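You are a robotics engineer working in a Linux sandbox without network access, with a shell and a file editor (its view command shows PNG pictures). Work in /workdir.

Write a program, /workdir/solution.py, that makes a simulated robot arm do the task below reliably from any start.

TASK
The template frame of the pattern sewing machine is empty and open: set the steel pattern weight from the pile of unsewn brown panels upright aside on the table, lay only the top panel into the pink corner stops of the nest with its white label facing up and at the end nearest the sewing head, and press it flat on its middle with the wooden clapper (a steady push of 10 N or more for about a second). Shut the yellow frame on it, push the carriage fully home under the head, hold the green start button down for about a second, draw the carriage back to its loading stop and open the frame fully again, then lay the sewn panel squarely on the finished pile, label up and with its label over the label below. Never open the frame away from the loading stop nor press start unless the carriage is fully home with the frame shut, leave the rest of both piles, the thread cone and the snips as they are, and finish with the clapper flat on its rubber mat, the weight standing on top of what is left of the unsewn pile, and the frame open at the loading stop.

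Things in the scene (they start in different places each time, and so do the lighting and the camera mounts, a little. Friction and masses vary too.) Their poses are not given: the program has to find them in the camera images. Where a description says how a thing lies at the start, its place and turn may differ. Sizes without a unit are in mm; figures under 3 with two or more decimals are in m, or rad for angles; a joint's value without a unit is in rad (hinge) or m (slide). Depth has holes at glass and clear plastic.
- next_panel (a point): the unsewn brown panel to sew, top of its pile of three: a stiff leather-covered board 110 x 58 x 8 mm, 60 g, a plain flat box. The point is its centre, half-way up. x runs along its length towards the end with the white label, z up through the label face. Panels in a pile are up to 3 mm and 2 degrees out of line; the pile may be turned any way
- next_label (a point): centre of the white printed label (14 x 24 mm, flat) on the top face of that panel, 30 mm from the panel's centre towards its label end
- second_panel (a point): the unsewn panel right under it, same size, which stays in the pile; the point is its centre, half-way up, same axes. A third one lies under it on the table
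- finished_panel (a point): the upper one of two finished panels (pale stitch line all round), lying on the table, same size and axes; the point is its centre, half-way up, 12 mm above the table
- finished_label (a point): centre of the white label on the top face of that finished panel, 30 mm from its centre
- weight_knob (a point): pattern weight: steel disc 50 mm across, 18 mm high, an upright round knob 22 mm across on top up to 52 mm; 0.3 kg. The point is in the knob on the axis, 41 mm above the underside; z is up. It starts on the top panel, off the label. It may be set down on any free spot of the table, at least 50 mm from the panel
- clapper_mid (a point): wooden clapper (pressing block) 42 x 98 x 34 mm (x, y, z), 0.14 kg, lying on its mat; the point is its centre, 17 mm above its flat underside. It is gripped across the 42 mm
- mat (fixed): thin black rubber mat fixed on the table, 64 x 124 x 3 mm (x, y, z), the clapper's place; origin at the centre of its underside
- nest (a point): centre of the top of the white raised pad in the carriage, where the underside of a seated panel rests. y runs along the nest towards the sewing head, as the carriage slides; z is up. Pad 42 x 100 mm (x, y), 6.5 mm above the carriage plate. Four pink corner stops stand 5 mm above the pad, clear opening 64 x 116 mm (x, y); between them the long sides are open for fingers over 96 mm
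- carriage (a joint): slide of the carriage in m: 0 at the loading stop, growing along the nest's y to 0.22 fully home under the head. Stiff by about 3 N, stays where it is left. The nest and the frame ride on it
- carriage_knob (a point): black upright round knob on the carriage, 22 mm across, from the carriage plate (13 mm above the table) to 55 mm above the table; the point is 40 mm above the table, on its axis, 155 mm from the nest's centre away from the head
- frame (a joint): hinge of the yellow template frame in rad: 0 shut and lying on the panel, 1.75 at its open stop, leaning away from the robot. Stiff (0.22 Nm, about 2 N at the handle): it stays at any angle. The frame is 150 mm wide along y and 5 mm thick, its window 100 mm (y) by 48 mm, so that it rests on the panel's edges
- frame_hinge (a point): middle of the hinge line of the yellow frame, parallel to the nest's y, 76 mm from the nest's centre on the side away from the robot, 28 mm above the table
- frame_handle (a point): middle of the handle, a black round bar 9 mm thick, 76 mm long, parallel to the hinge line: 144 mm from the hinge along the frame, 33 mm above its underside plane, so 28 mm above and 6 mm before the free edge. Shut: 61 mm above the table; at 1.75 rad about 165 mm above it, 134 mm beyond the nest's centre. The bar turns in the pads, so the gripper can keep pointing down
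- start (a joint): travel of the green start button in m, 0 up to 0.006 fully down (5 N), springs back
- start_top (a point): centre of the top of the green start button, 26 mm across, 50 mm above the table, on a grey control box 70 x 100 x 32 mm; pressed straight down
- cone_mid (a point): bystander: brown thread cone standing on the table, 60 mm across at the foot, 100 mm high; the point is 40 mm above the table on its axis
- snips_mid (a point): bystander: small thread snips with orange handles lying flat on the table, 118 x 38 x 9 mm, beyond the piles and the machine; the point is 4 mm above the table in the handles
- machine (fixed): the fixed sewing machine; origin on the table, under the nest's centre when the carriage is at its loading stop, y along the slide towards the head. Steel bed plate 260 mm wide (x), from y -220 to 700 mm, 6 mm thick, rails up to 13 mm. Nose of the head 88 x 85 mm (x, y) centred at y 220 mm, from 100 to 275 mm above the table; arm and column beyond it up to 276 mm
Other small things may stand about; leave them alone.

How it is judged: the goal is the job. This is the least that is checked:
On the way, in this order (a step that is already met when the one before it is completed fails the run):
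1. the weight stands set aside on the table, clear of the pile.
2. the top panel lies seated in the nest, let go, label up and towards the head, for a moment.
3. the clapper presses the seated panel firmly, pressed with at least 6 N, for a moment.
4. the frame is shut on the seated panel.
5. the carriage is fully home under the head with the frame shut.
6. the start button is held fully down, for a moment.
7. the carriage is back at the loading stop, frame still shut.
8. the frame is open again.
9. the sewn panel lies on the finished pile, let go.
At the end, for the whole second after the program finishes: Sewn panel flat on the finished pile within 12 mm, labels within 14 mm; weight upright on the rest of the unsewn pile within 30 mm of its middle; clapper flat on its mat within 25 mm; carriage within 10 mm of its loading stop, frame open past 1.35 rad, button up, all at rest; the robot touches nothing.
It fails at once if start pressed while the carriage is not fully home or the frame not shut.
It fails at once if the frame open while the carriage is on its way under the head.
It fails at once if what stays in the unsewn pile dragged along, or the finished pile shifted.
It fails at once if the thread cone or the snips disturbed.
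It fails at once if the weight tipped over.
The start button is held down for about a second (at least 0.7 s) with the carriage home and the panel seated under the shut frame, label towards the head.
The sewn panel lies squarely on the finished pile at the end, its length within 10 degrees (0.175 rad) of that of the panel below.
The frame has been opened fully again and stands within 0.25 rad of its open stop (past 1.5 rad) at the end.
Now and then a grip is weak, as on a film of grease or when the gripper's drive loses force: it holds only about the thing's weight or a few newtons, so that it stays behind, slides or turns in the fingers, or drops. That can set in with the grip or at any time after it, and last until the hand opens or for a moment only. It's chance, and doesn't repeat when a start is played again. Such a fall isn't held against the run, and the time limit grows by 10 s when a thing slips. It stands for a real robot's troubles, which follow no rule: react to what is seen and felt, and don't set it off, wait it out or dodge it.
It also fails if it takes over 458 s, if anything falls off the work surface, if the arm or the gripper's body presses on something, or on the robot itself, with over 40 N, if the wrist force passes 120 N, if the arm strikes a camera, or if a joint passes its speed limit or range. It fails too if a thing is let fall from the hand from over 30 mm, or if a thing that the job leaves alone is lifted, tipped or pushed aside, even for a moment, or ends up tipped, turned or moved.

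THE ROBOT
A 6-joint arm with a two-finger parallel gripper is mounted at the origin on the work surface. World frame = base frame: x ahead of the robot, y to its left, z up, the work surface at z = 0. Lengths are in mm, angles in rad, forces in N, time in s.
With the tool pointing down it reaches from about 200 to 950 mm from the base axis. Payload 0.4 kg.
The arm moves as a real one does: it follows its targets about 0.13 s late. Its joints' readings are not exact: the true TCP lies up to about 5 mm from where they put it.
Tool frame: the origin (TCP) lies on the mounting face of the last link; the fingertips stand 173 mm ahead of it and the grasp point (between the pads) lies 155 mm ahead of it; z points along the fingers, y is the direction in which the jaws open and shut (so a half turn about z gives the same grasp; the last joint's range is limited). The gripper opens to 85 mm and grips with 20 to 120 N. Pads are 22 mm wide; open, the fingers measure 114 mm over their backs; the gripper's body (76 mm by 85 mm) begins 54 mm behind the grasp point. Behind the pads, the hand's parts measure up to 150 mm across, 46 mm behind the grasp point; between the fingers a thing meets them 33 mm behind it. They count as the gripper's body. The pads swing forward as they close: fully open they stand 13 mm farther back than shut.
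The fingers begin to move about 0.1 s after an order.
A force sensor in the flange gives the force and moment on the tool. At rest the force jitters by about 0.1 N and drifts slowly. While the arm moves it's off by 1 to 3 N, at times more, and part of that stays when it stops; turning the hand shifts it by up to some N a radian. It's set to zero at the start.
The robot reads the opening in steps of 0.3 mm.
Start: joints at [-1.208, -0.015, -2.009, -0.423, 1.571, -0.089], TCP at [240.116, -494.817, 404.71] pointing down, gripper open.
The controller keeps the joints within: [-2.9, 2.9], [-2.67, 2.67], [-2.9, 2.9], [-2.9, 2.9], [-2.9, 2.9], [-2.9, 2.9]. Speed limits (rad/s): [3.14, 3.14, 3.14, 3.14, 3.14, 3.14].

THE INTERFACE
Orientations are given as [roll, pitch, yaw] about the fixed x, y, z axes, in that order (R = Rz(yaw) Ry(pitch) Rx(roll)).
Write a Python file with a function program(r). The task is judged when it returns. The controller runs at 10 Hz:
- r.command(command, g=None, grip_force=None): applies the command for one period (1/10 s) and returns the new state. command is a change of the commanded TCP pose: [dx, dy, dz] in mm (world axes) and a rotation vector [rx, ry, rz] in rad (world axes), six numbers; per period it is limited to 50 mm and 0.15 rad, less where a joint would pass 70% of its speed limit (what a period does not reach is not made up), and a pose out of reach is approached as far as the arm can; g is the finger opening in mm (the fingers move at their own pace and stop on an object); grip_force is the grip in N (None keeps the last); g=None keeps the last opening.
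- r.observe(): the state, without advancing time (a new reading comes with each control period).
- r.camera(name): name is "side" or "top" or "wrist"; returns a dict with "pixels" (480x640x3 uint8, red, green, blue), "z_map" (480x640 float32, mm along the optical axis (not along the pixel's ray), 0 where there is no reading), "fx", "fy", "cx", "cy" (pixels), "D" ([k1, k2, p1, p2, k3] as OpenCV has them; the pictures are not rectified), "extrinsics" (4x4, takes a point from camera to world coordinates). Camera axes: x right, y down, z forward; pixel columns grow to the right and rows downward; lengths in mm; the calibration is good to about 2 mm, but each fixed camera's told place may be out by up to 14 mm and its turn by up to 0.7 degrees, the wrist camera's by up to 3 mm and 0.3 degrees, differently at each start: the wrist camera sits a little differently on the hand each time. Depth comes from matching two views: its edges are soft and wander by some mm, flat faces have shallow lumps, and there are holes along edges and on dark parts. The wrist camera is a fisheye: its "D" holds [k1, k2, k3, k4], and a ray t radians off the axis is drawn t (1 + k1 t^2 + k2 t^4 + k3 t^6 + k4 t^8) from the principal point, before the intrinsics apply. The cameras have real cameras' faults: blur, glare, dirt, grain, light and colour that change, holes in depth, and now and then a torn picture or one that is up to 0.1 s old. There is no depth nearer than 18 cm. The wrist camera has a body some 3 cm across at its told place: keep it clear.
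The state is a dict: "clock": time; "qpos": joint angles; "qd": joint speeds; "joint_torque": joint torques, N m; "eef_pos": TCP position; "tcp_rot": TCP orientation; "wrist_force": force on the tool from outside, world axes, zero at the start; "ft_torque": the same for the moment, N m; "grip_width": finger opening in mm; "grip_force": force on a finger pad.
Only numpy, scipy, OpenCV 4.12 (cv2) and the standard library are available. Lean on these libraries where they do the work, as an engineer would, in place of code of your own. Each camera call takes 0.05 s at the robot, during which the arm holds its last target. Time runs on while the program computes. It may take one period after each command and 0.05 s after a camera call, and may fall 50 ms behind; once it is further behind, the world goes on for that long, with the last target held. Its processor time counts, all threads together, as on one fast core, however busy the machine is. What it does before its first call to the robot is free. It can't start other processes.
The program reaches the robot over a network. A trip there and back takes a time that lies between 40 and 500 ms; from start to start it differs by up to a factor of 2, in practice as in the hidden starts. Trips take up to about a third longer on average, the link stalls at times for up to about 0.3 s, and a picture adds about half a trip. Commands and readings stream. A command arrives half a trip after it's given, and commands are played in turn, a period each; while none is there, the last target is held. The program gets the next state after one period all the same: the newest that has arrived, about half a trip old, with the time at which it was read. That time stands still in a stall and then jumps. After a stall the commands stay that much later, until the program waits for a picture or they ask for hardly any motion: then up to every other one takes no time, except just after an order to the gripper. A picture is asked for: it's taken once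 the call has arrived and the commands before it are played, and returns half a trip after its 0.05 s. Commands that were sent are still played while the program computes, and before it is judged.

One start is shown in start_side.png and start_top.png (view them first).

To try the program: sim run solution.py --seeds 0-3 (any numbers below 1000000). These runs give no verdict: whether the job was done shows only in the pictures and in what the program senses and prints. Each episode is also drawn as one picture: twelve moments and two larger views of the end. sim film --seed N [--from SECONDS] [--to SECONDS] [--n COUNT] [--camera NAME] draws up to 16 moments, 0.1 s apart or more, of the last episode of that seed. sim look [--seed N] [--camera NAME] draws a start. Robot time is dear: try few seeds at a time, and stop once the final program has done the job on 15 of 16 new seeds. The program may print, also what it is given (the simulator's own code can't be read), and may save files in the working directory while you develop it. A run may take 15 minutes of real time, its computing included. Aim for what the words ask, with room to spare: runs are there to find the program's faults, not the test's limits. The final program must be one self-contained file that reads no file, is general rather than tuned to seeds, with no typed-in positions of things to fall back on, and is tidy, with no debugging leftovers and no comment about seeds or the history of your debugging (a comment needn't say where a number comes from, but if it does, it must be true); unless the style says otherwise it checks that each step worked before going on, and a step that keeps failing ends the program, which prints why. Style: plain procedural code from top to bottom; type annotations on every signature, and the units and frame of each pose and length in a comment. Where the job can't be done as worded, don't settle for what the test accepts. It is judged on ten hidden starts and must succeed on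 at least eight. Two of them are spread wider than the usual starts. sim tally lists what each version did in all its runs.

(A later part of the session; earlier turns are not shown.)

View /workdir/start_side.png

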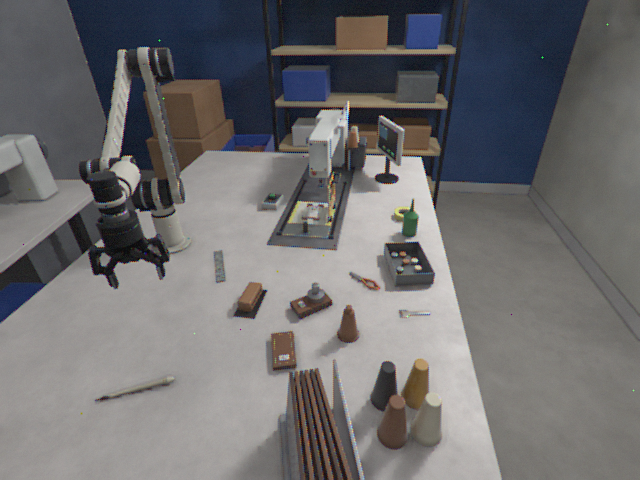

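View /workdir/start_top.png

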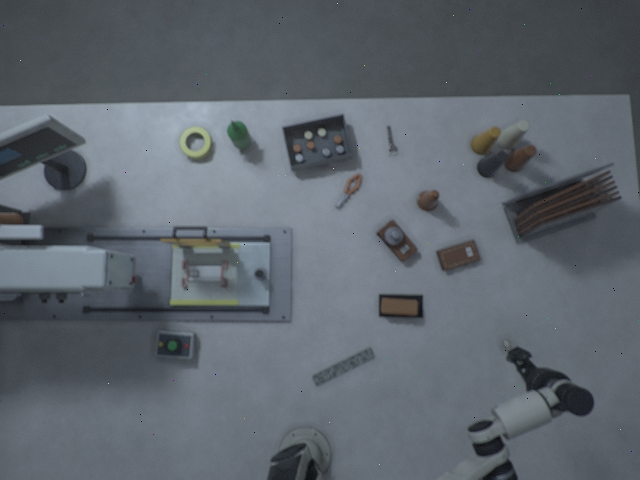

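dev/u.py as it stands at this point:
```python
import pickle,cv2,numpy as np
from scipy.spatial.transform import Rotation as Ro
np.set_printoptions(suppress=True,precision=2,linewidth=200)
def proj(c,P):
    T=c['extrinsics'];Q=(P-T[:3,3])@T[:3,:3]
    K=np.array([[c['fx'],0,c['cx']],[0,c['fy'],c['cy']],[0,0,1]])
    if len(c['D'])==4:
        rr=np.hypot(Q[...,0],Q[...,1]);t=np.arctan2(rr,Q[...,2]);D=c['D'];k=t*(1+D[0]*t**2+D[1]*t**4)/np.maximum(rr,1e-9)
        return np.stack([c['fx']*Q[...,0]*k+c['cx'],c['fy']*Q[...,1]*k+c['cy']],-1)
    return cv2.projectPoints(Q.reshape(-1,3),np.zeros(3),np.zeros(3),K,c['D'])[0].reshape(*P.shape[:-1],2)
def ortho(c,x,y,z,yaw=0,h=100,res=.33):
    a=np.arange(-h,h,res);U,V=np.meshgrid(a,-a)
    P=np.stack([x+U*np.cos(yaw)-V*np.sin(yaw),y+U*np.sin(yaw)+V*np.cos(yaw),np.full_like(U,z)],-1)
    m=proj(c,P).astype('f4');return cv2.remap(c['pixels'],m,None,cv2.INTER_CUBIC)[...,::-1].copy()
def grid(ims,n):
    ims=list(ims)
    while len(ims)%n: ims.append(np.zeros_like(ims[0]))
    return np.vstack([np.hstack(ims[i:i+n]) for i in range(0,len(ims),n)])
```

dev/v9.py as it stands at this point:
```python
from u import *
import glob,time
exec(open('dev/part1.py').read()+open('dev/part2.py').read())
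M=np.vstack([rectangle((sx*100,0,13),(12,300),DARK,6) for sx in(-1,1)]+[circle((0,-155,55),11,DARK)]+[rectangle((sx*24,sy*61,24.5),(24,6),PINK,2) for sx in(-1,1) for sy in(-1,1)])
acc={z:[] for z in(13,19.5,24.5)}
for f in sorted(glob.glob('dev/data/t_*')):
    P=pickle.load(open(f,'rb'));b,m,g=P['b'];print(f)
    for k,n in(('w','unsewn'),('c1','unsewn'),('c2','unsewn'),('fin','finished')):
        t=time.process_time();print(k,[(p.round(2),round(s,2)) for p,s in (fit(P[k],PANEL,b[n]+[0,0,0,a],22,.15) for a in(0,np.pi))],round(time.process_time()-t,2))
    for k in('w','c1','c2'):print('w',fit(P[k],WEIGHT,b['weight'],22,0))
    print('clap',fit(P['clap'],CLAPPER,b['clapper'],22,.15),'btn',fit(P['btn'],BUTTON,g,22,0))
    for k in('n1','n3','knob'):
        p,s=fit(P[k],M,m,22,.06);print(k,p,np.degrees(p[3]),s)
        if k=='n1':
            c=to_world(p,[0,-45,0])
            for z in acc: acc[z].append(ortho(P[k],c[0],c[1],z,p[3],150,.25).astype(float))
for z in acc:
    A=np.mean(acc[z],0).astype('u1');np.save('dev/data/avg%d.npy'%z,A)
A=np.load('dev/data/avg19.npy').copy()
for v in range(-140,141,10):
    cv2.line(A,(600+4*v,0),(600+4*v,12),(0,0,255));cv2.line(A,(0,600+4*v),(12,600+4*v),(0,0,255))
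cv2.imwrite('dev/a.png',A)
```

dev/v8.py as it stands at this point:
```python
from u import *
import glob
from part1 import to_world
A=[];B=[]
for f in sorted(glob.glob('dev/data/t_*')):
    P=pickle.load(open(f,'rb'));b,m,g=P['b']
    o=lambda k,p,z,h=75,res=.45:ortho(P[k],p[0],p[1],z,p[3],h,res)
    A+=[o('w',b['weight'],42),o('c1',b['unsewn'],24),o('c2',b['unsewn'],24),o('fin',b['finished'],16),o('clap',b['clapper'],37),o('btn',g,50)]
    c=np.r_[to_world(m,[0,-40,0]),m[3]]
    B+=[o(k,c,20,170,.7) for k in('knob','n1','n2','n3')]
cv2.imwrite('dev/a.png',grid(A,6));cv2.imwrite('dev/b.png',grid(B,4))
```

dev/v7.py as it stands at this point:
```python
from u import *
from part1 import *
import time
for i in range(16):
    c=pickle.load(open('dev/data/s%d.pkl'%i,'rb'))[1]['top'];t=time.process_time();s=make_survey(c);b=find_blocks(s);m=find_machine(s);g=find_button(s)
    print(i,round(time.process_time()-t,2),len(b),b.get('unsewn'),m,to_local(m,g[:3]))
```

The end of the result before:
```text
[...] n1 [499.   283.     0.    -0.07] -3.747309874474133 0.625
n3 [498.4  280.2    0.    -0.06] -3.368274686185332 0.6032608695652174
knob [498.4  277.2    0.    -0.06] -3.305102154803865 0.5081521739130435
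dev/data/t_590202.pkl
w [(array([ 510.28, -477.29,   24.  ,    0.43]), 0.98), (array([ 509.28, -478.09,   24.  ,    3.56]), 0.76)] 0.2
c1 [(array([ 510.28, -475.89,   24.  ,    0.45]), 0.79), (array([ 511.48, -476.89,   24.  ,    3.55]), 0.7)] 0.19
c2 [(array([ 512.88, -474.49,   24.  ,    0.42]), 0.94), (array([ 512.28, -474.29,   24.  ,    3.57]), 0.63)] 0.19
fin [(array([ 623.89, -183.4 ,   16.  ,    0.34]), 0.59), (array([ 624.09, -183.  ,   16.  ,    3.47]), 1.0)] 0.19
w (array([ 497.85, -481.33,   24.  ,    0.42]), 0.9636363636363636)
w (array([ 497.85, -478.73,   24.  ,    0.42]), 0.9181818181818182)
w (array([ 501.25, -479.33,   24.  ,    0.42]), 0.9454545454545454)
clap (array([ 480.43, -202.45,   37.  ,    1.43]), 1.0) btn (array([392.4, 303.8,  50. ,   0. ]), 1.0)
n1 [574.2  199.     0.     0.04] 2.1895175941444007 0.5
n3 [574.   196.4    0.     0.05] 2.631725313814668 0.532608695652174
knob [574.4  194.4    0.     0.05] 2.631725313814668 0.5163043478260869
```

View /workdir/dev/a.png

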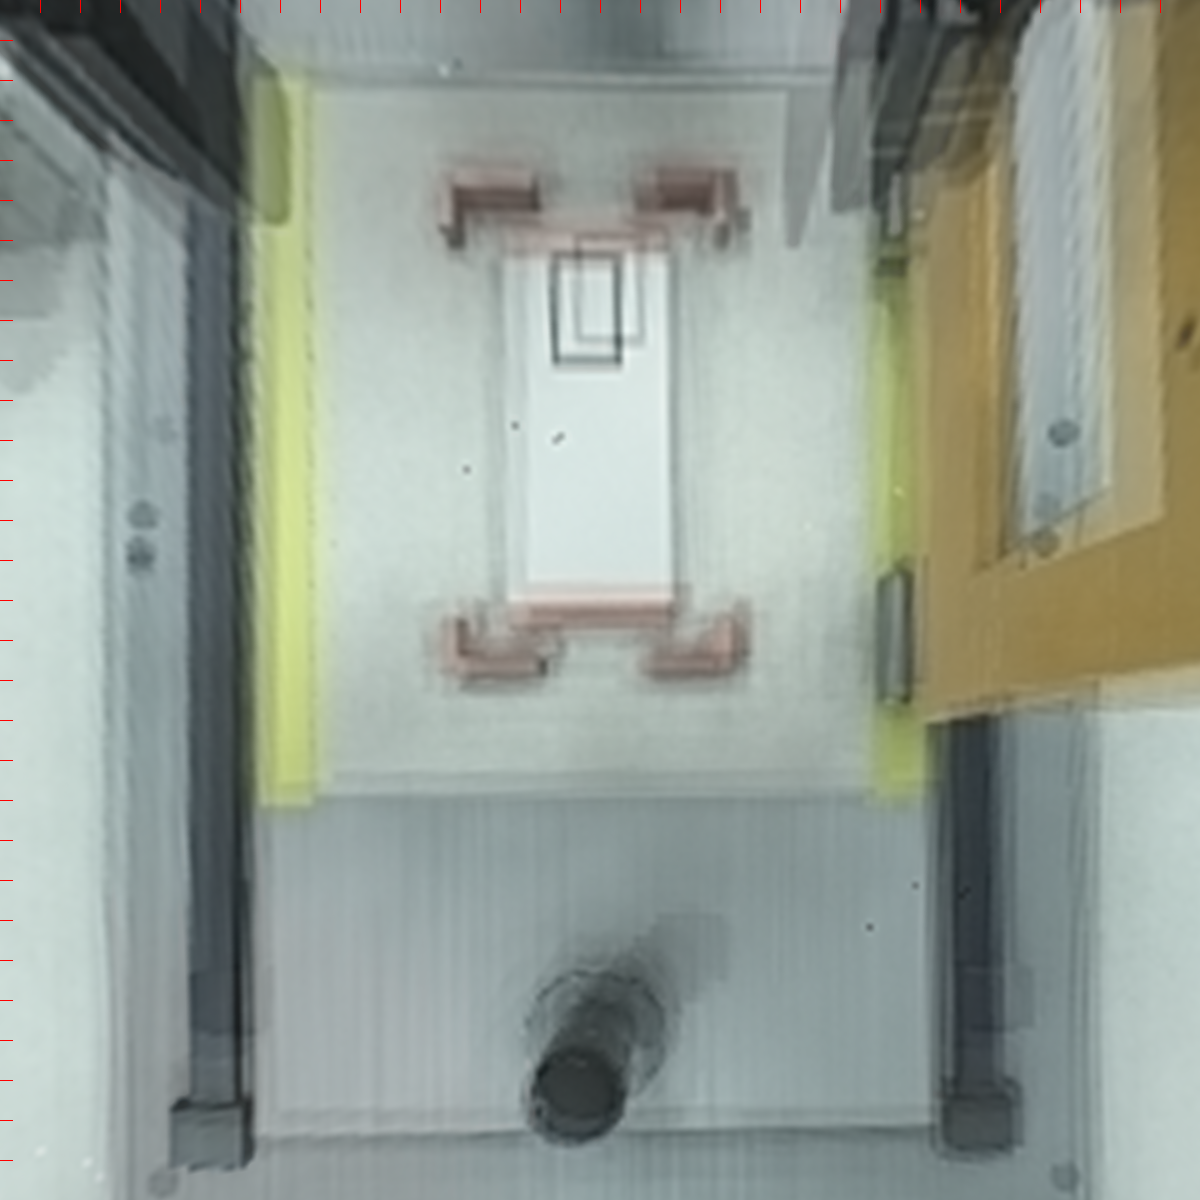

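```bash
cd /workdir; cat > dev/v10.py <<'E'
from u import *
import glob,time
exec(open('dev/part1.py').read()+open('dev/part2.py').read())
M=np.vstack([rectangle((0,30,19.5),(18.5,28.5),DARK,1.5),rectangle((0,30,19.5),(15,25),WHITE,1.5),rectangle((0,47,19.5),(42,6),PINK,2),rectangle((0,-47,19.5),(42,6),PINK,2),rectangle((-78,0,13),(14,190),YELLOW,4),circle((0,-155,55),11,DARK)])
acc={}
for f in sorted(glob.glob('dev/data/t_*')):
    P=pickle.load(open(f,'rb'));b,m,g=P['b'];print(f)
    for k in('n1','n3'):
        p,s=fit(P[k],M,m,22,.06);print(k,p,np.degrees(p[3]),s)
        c=to_world(p,[0,-45,0])
        for z in (13,19.5,24.5): acc.setdefault((k,z),[]).append(ortho(P[k],c[0],c[1],z,p[3],150,.25).astype(float))
ims=[]
for key in(('n1',13),('n3',13),('n1',24.5),('n3',24.5)):
    A=np.mean(acc[key],0).astype('u1')
    if key[1]>20:A=cv2.resize(A[120:720,300:900],None,fx=2,fy=2)
    ims.append(A)
cv2.imwrite('dev/a.png',np.hstack(ims[:2])[:,:]);cv2.imwrite('dev/b.png',np.hstack(ims[2:]))
for k in('n1','n3'):
  for A in acc[k,13]:
    def pk(prof,x0,sg):
        g=np.gradient(ndimage.gaussian_filter1d(prof,2));i=[j for j in range(1,len(g)-1) if abs(g[j])>max(abs(g[j-1]),abs(g[j+1]),1.2)];return [(float(x0+sg*j/4),round(float(g[j]))) for j in i]
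    print(k,'rail',pk(A[850:950].mean((0,2)),-150,1))
    print('  strip',pk((A[600:750,:,1]-A[600:750,:,0]).mean(0),-150,1)[:2],pk((A[:,270:310,1]-A[:,270:310,0]).mean(1),105,-1))
    print('  ends',pk(A[900:,195:215].mean((1,2)),-120,-1),pk(A[900:,168:178].mean((1,2)),-120,-1))
ims=[]
for i in range(16):
    c=pickle.load(open('dev/data/s%d.pkl'%i,'rb'))[1];s=make_survey(c['top']);m=find_machine(s);q=to_world(m,[0,-50,0])
    ims.append(np.hstack([ortho(c['top'],q[0],q[1],13,m[3],200,1.6),cv2.resize(c['side']['pixels'][150:275,260:385,::-1],(250,250))]))
cv2.imwrite('dev/c.png',grid(ims,4))
E
python3 dev/v10.py
```

View /workdir/dev/a.png

View /workdir/dev/b.png

View /workdir/dev/c.png

```text
dev/data/t_456282.pkl
n1 [460.   283.4    0.    -0.11] -6.138062119308633 0.86
n3 [457.4  278.     0.    -0.08] -4.688409866567995 0.9028571428571428
dev/data/t_460216.pkl
n1 [447.6  217.8    0.    -0.09] -4.897403775506109 0.7971428571428572
n3 [444.6  212.6    0.    -0.08] -4.552248477234529 0.92
dev/data/t_504288.pkl
n1 [495.8  281.8    0.    -0.05] -2.895503045530943 0.8857142857142857
n3 [497.   277.6    0.    -0.05] -2.826471985876627 0.92
dev/data/t_590202.pkl
n1 [571.2  197.     0.     0.06] 3.173528014123373 0.7971428571428572
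n3 [572.   194.2    0.     0.05] 2.9664348351604253 0.9228571428571428
n1 rail [(-128.5, -1), (-125.5, -4), (-123.25, 8), (-102.75, -16), (-100.0, 3), (-94.25, 1), (-91.75, -13), (-89.5, 10), (-86.25, 16), (-64.5, -1), (-47.25, -2), (-43.5, 2), (-41.0, -3), (-37.25, 2), (-35.0, -2), (-32.5, 3), (-30.5, -2), (-28.25, 2), (-26.5, -3), (-24.0, 3), (-22.0, -2), (-13.75, -3), (-11.5, 1), (-7.5, -3), (-5.0, 3), (-3.0, -2), (7.75, -2), (11.75, -2), (16.25, -2), (36.75, 1), (38.0, 1), (51.75, -1), (73.5, 2), (75.25, -1), (84.75, 4), (87.0, -21), (89.25, 2), (91.25, -4), (93.0, 4), (94.5, -2), (101.75, -4), (104.0, 16), (124.0, -6), (126.25, 6), (129.0, 2)]
  strip [(-85.0, 2), (-71.5, -2)] [(97.25, 1), (95.0, 2), (92.5, 2), (90.25, 1), (-93.5, -2)]
  ends [(-165.5, -1), (-167.0, 2), (-169.25, -15), (-171.75, 14), (-174.25, -2), (-183.0, 1), (-185.0, -13), (-187.0, 21)] [(-170.25, -20), (-172.25, 14), (-174.25, -2), (-184.75, -5), (-186.75, 15)]
n1 rail [(-126.0, -11), (-123.25, 2), (-104.75, -6), (-93.0, -2), (-88.25, 8), (83.5, 2), (86.5, -10), (88.5, 2), (91.0, -2), (101.0, -2), (103.0, 11), (105.0, -2), (107.75, 2), (122.5, -3), (124.5, 11), (127.75, 3)]
  strip [(-86.75, 2), (-73.0, -2)] [(-92.25, -2), (-94.0, -2)]
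  ends [(-142.25, 2), (-156.0, -2), (-158.5, 6)] [(-141.75, -6), (-157.75, 9), (-160.0, -1), (-162.75, 1)]
n1 rail [(-131.25, -2), (-129.25, 2), (-127.0, -13), (-124.5, 4), (-116.0, -2), (-113.5, 3), (-110.25, -1), (-105.25, -8), (-102.5, 2), (-96.25, 1), (-94.25, -5), (-91.75, 6), (-88.5, 8), (-77.5, -2), (-74.5, 2), (-58.5, -2), (33.5, 1), (44.75, 2), (46.5, -2), (48.0, 1), (51.0, 1), (57.75, 2), (63.25, 2), (65.25, -1), (80.75, -2), (86.75, -11), (89.0, 2), (91.0, -9), (93.0, 4), (101.5, -2), (103.75, 10), (109.5, 2), (123.75, -2), (126.0, 7), (129.5, 2)]
  strip [(-87.25, 2), (-73.0, -2)] [(96.75, 1), (94.75, 1), (92.25, 1), (-94.75, -2)]
  ends [(-167.5, -1), (-170.25, 2), (-183.75, -2), (-186.5, 7)] [(-167.5, -7), (-171.0, 1), (-183.5, -2), (-185.75, 9)]
n1 rail [(-126.75, -5), (-110.25, -1), (-105.0, -7), (-102.0, 1), (-93.5, -3), (-88.5, 8), (-79.25, 1), (-50.0, 1), (84.25, 1), (86.5, -8), (89.0, 1), (91.25, -2), (103.75, 5), (108.75, 1), (129.0, 2)]
  strip [(-87.5, 2), (-73.5, -2)] [(53.0, 2), (-93.0, -2), (-94.75, -2)]
  ends [(-158.5, 5), (-160.5, -4), (-173.0, -2), (-175.5, 6)] [(-156.5, -4), (-158.5, 2), (-160.25, -2), (-175.0, 8)]
n3 rail [(-131.25, -3), (-128.5, 7), (-110.0, -4), (-108.5, 3), (-105.75, -16), (-103.5, 3), (-101.0, -1), (-98.25, 2), (-95.75, -6), (-93.75, 9), (-91.5, -5), (-89.0, 19), (-86.75, -4), (-82.25, 2), (-79.75, -3), (-77.75, 2), (-75.5, -3), (-71.0, 2), (-67.25, -4), (-64.75, 2), (-61.0, -2), (-58.5, 2), (-50.25, -1), (-46.25, 2), (-44.0, -2), (84.25, -15), (87.0, 10), (89.25, -7), (96.0, -2), (99.0, 11), (102.0, -1), (116.25, -3), (119.0, 9)]
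  strip [(-89.5, 1), (-86.0, 5)] [(95.0, 2), (-91.5, -2), (-92.75, -2)]
  ends [(-165.25, -7), (-168.75, 6), (-181.5, -3), (-184.25, 17), (-187.0, -3)] [(-123.5, -2), (-130.0, -1), (-135.25, -1), (-143.5, -1), (-148.75, -1), (-152.75, -2), (-156.0, 1), (-158.5, -4), (-160.25, 1), (-162.75, -12), (-166.0, -3), (-168.75, 8), (-171.25, -2), (-181.0, -4), (-183.75, 17), (-186.5, -1)]
n3 rail [(-130.75, -2), (-127.5, -6), (-125.5, 7), (-109.75, -2), (-107.25, 1), (-105.0, -16), (-103.0, 5), (-94.75, -4), (-92.5, 12), (-90.25, -4), (-87.25, 11), (-84.5, -2), (-77.0, -2), (-74.75, 1), (-72.5, -2), (-70.25, 2), (-68.0, -2), (-55.0, 2), (-52.5, -3), (-48.25, 1), (-45.5, -2), (-44.25, -1), (-41.5, 1), (-39.25, -1), (-37.0, 2), (24.5, 1), (40.0, 1), (42.5, -1), (51.0, -2), (53.5, 1), (57.5, -1), (60.0, 2), (66.5, 1), (81.75, 3), (85.25, -9), (89.25, 6), (98.0, -2), (100.75, 9), (118.25, -4), (121.0, 7)]
  strip [(-85.5, 3), (-71.75, -3)] [(-92.25, -2), (-93.25, -2)]
  ends [(-138.5, -5), (-141.0, 5), (-153.5, -2), (-156.25, 10)] [(-136.75, -14), (-140.5, 5), (-153.5, -3), (-156.0, 12)]
n3 rail [(-148.25, 1), (-131.5, -3), (-128.25, -6), (-126.25, 9), (-120.25, 2), (-117.25, -1), (-114.75, 2), (-109.5, -2), (-107.75, 2), (-105.25, -12), (-102.5, 2), (-95.5, -2), (-92.75, 12), (-89.5, -3), (-87.0, 13), (-84.5, -2), (-76.25, 1), (-73.5, -3), (-65.0, -2), (-62.25, 2), (-60.0, -2), (-57.75, 3), (-54.75, -2), (-39.5, -1), (-9.5, 2), (-7.5, -2), (-5.0, 1), (-0.5, 2), (1.75, -1), (6.0, 2), (8.75, -1), (36.0, 1), (61.0, -2), (63.25, 3), (65.75, -3), (68.25, 1), (72.0, -2), (77.25, -1), (87.25, -12), (91.0, 3), (102.5, 8), (119.75, -2), (122.75, 9), (149.0, -1)]
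  strip [(-85.5, 3), (-71.75, -3)] [(94.25, 4), (-93.5, -2), (-94.75, -2), (-96.25, -2)]
  ends [(-166.25, -4), (-168.75, 7), (-171.25, -4), (-181.5, -1), (-185.75, 9), (-189.0, -1)] [(-161.5, 1), (-164.0, -14), (-168.5, 6), (-172.5, -1), (-185.75, 10), (-188.75, -2)]
n3 rail [(-131.0, -2), (-127.25, -8), (-125.25, 3), (-118.0, -2), (-111.0, -1), (-106.75, 1), (-104.75, -9), (-94.0, -1), (-90.0, -2), (-87.0, 12), (-84.25, -2), (-62.75, 1), (-57.0, 2), (-54.0, -2), (-50.75, 2), (-48.75, -2), (-46.5, 2), (-44.5, -2), (-42.5, 2), (-40.5, -4), (-38.25, 5), (-35.75, -3), (-30.75, 2), (-28.25, -4), (-25.75, 2), (-22.25, -4), (-19.75, 5), (-17.5, -3), (-13.5, -2), (-9.75, 1), (-7.75, -3), (-5.5, 2), (-3.5, -2), (-1.5, 2), (0.75, -2), (12.75, 2), (15.0, -2), (87.25, -8), (90.5, 3), (102.0, 6), (122.5, 3)]
  strip [(-86.25, 2), (-85.0, 2)] [(94.5, 3), (-94.0, -2)]
  ends [(-156.0, -1), (-158.5, 4), (-161.0, -1), (-174.0, 4)] [(-154.25, -6), (-158.25, 9), (-160.75, -7), (-174.25, 5)]
```

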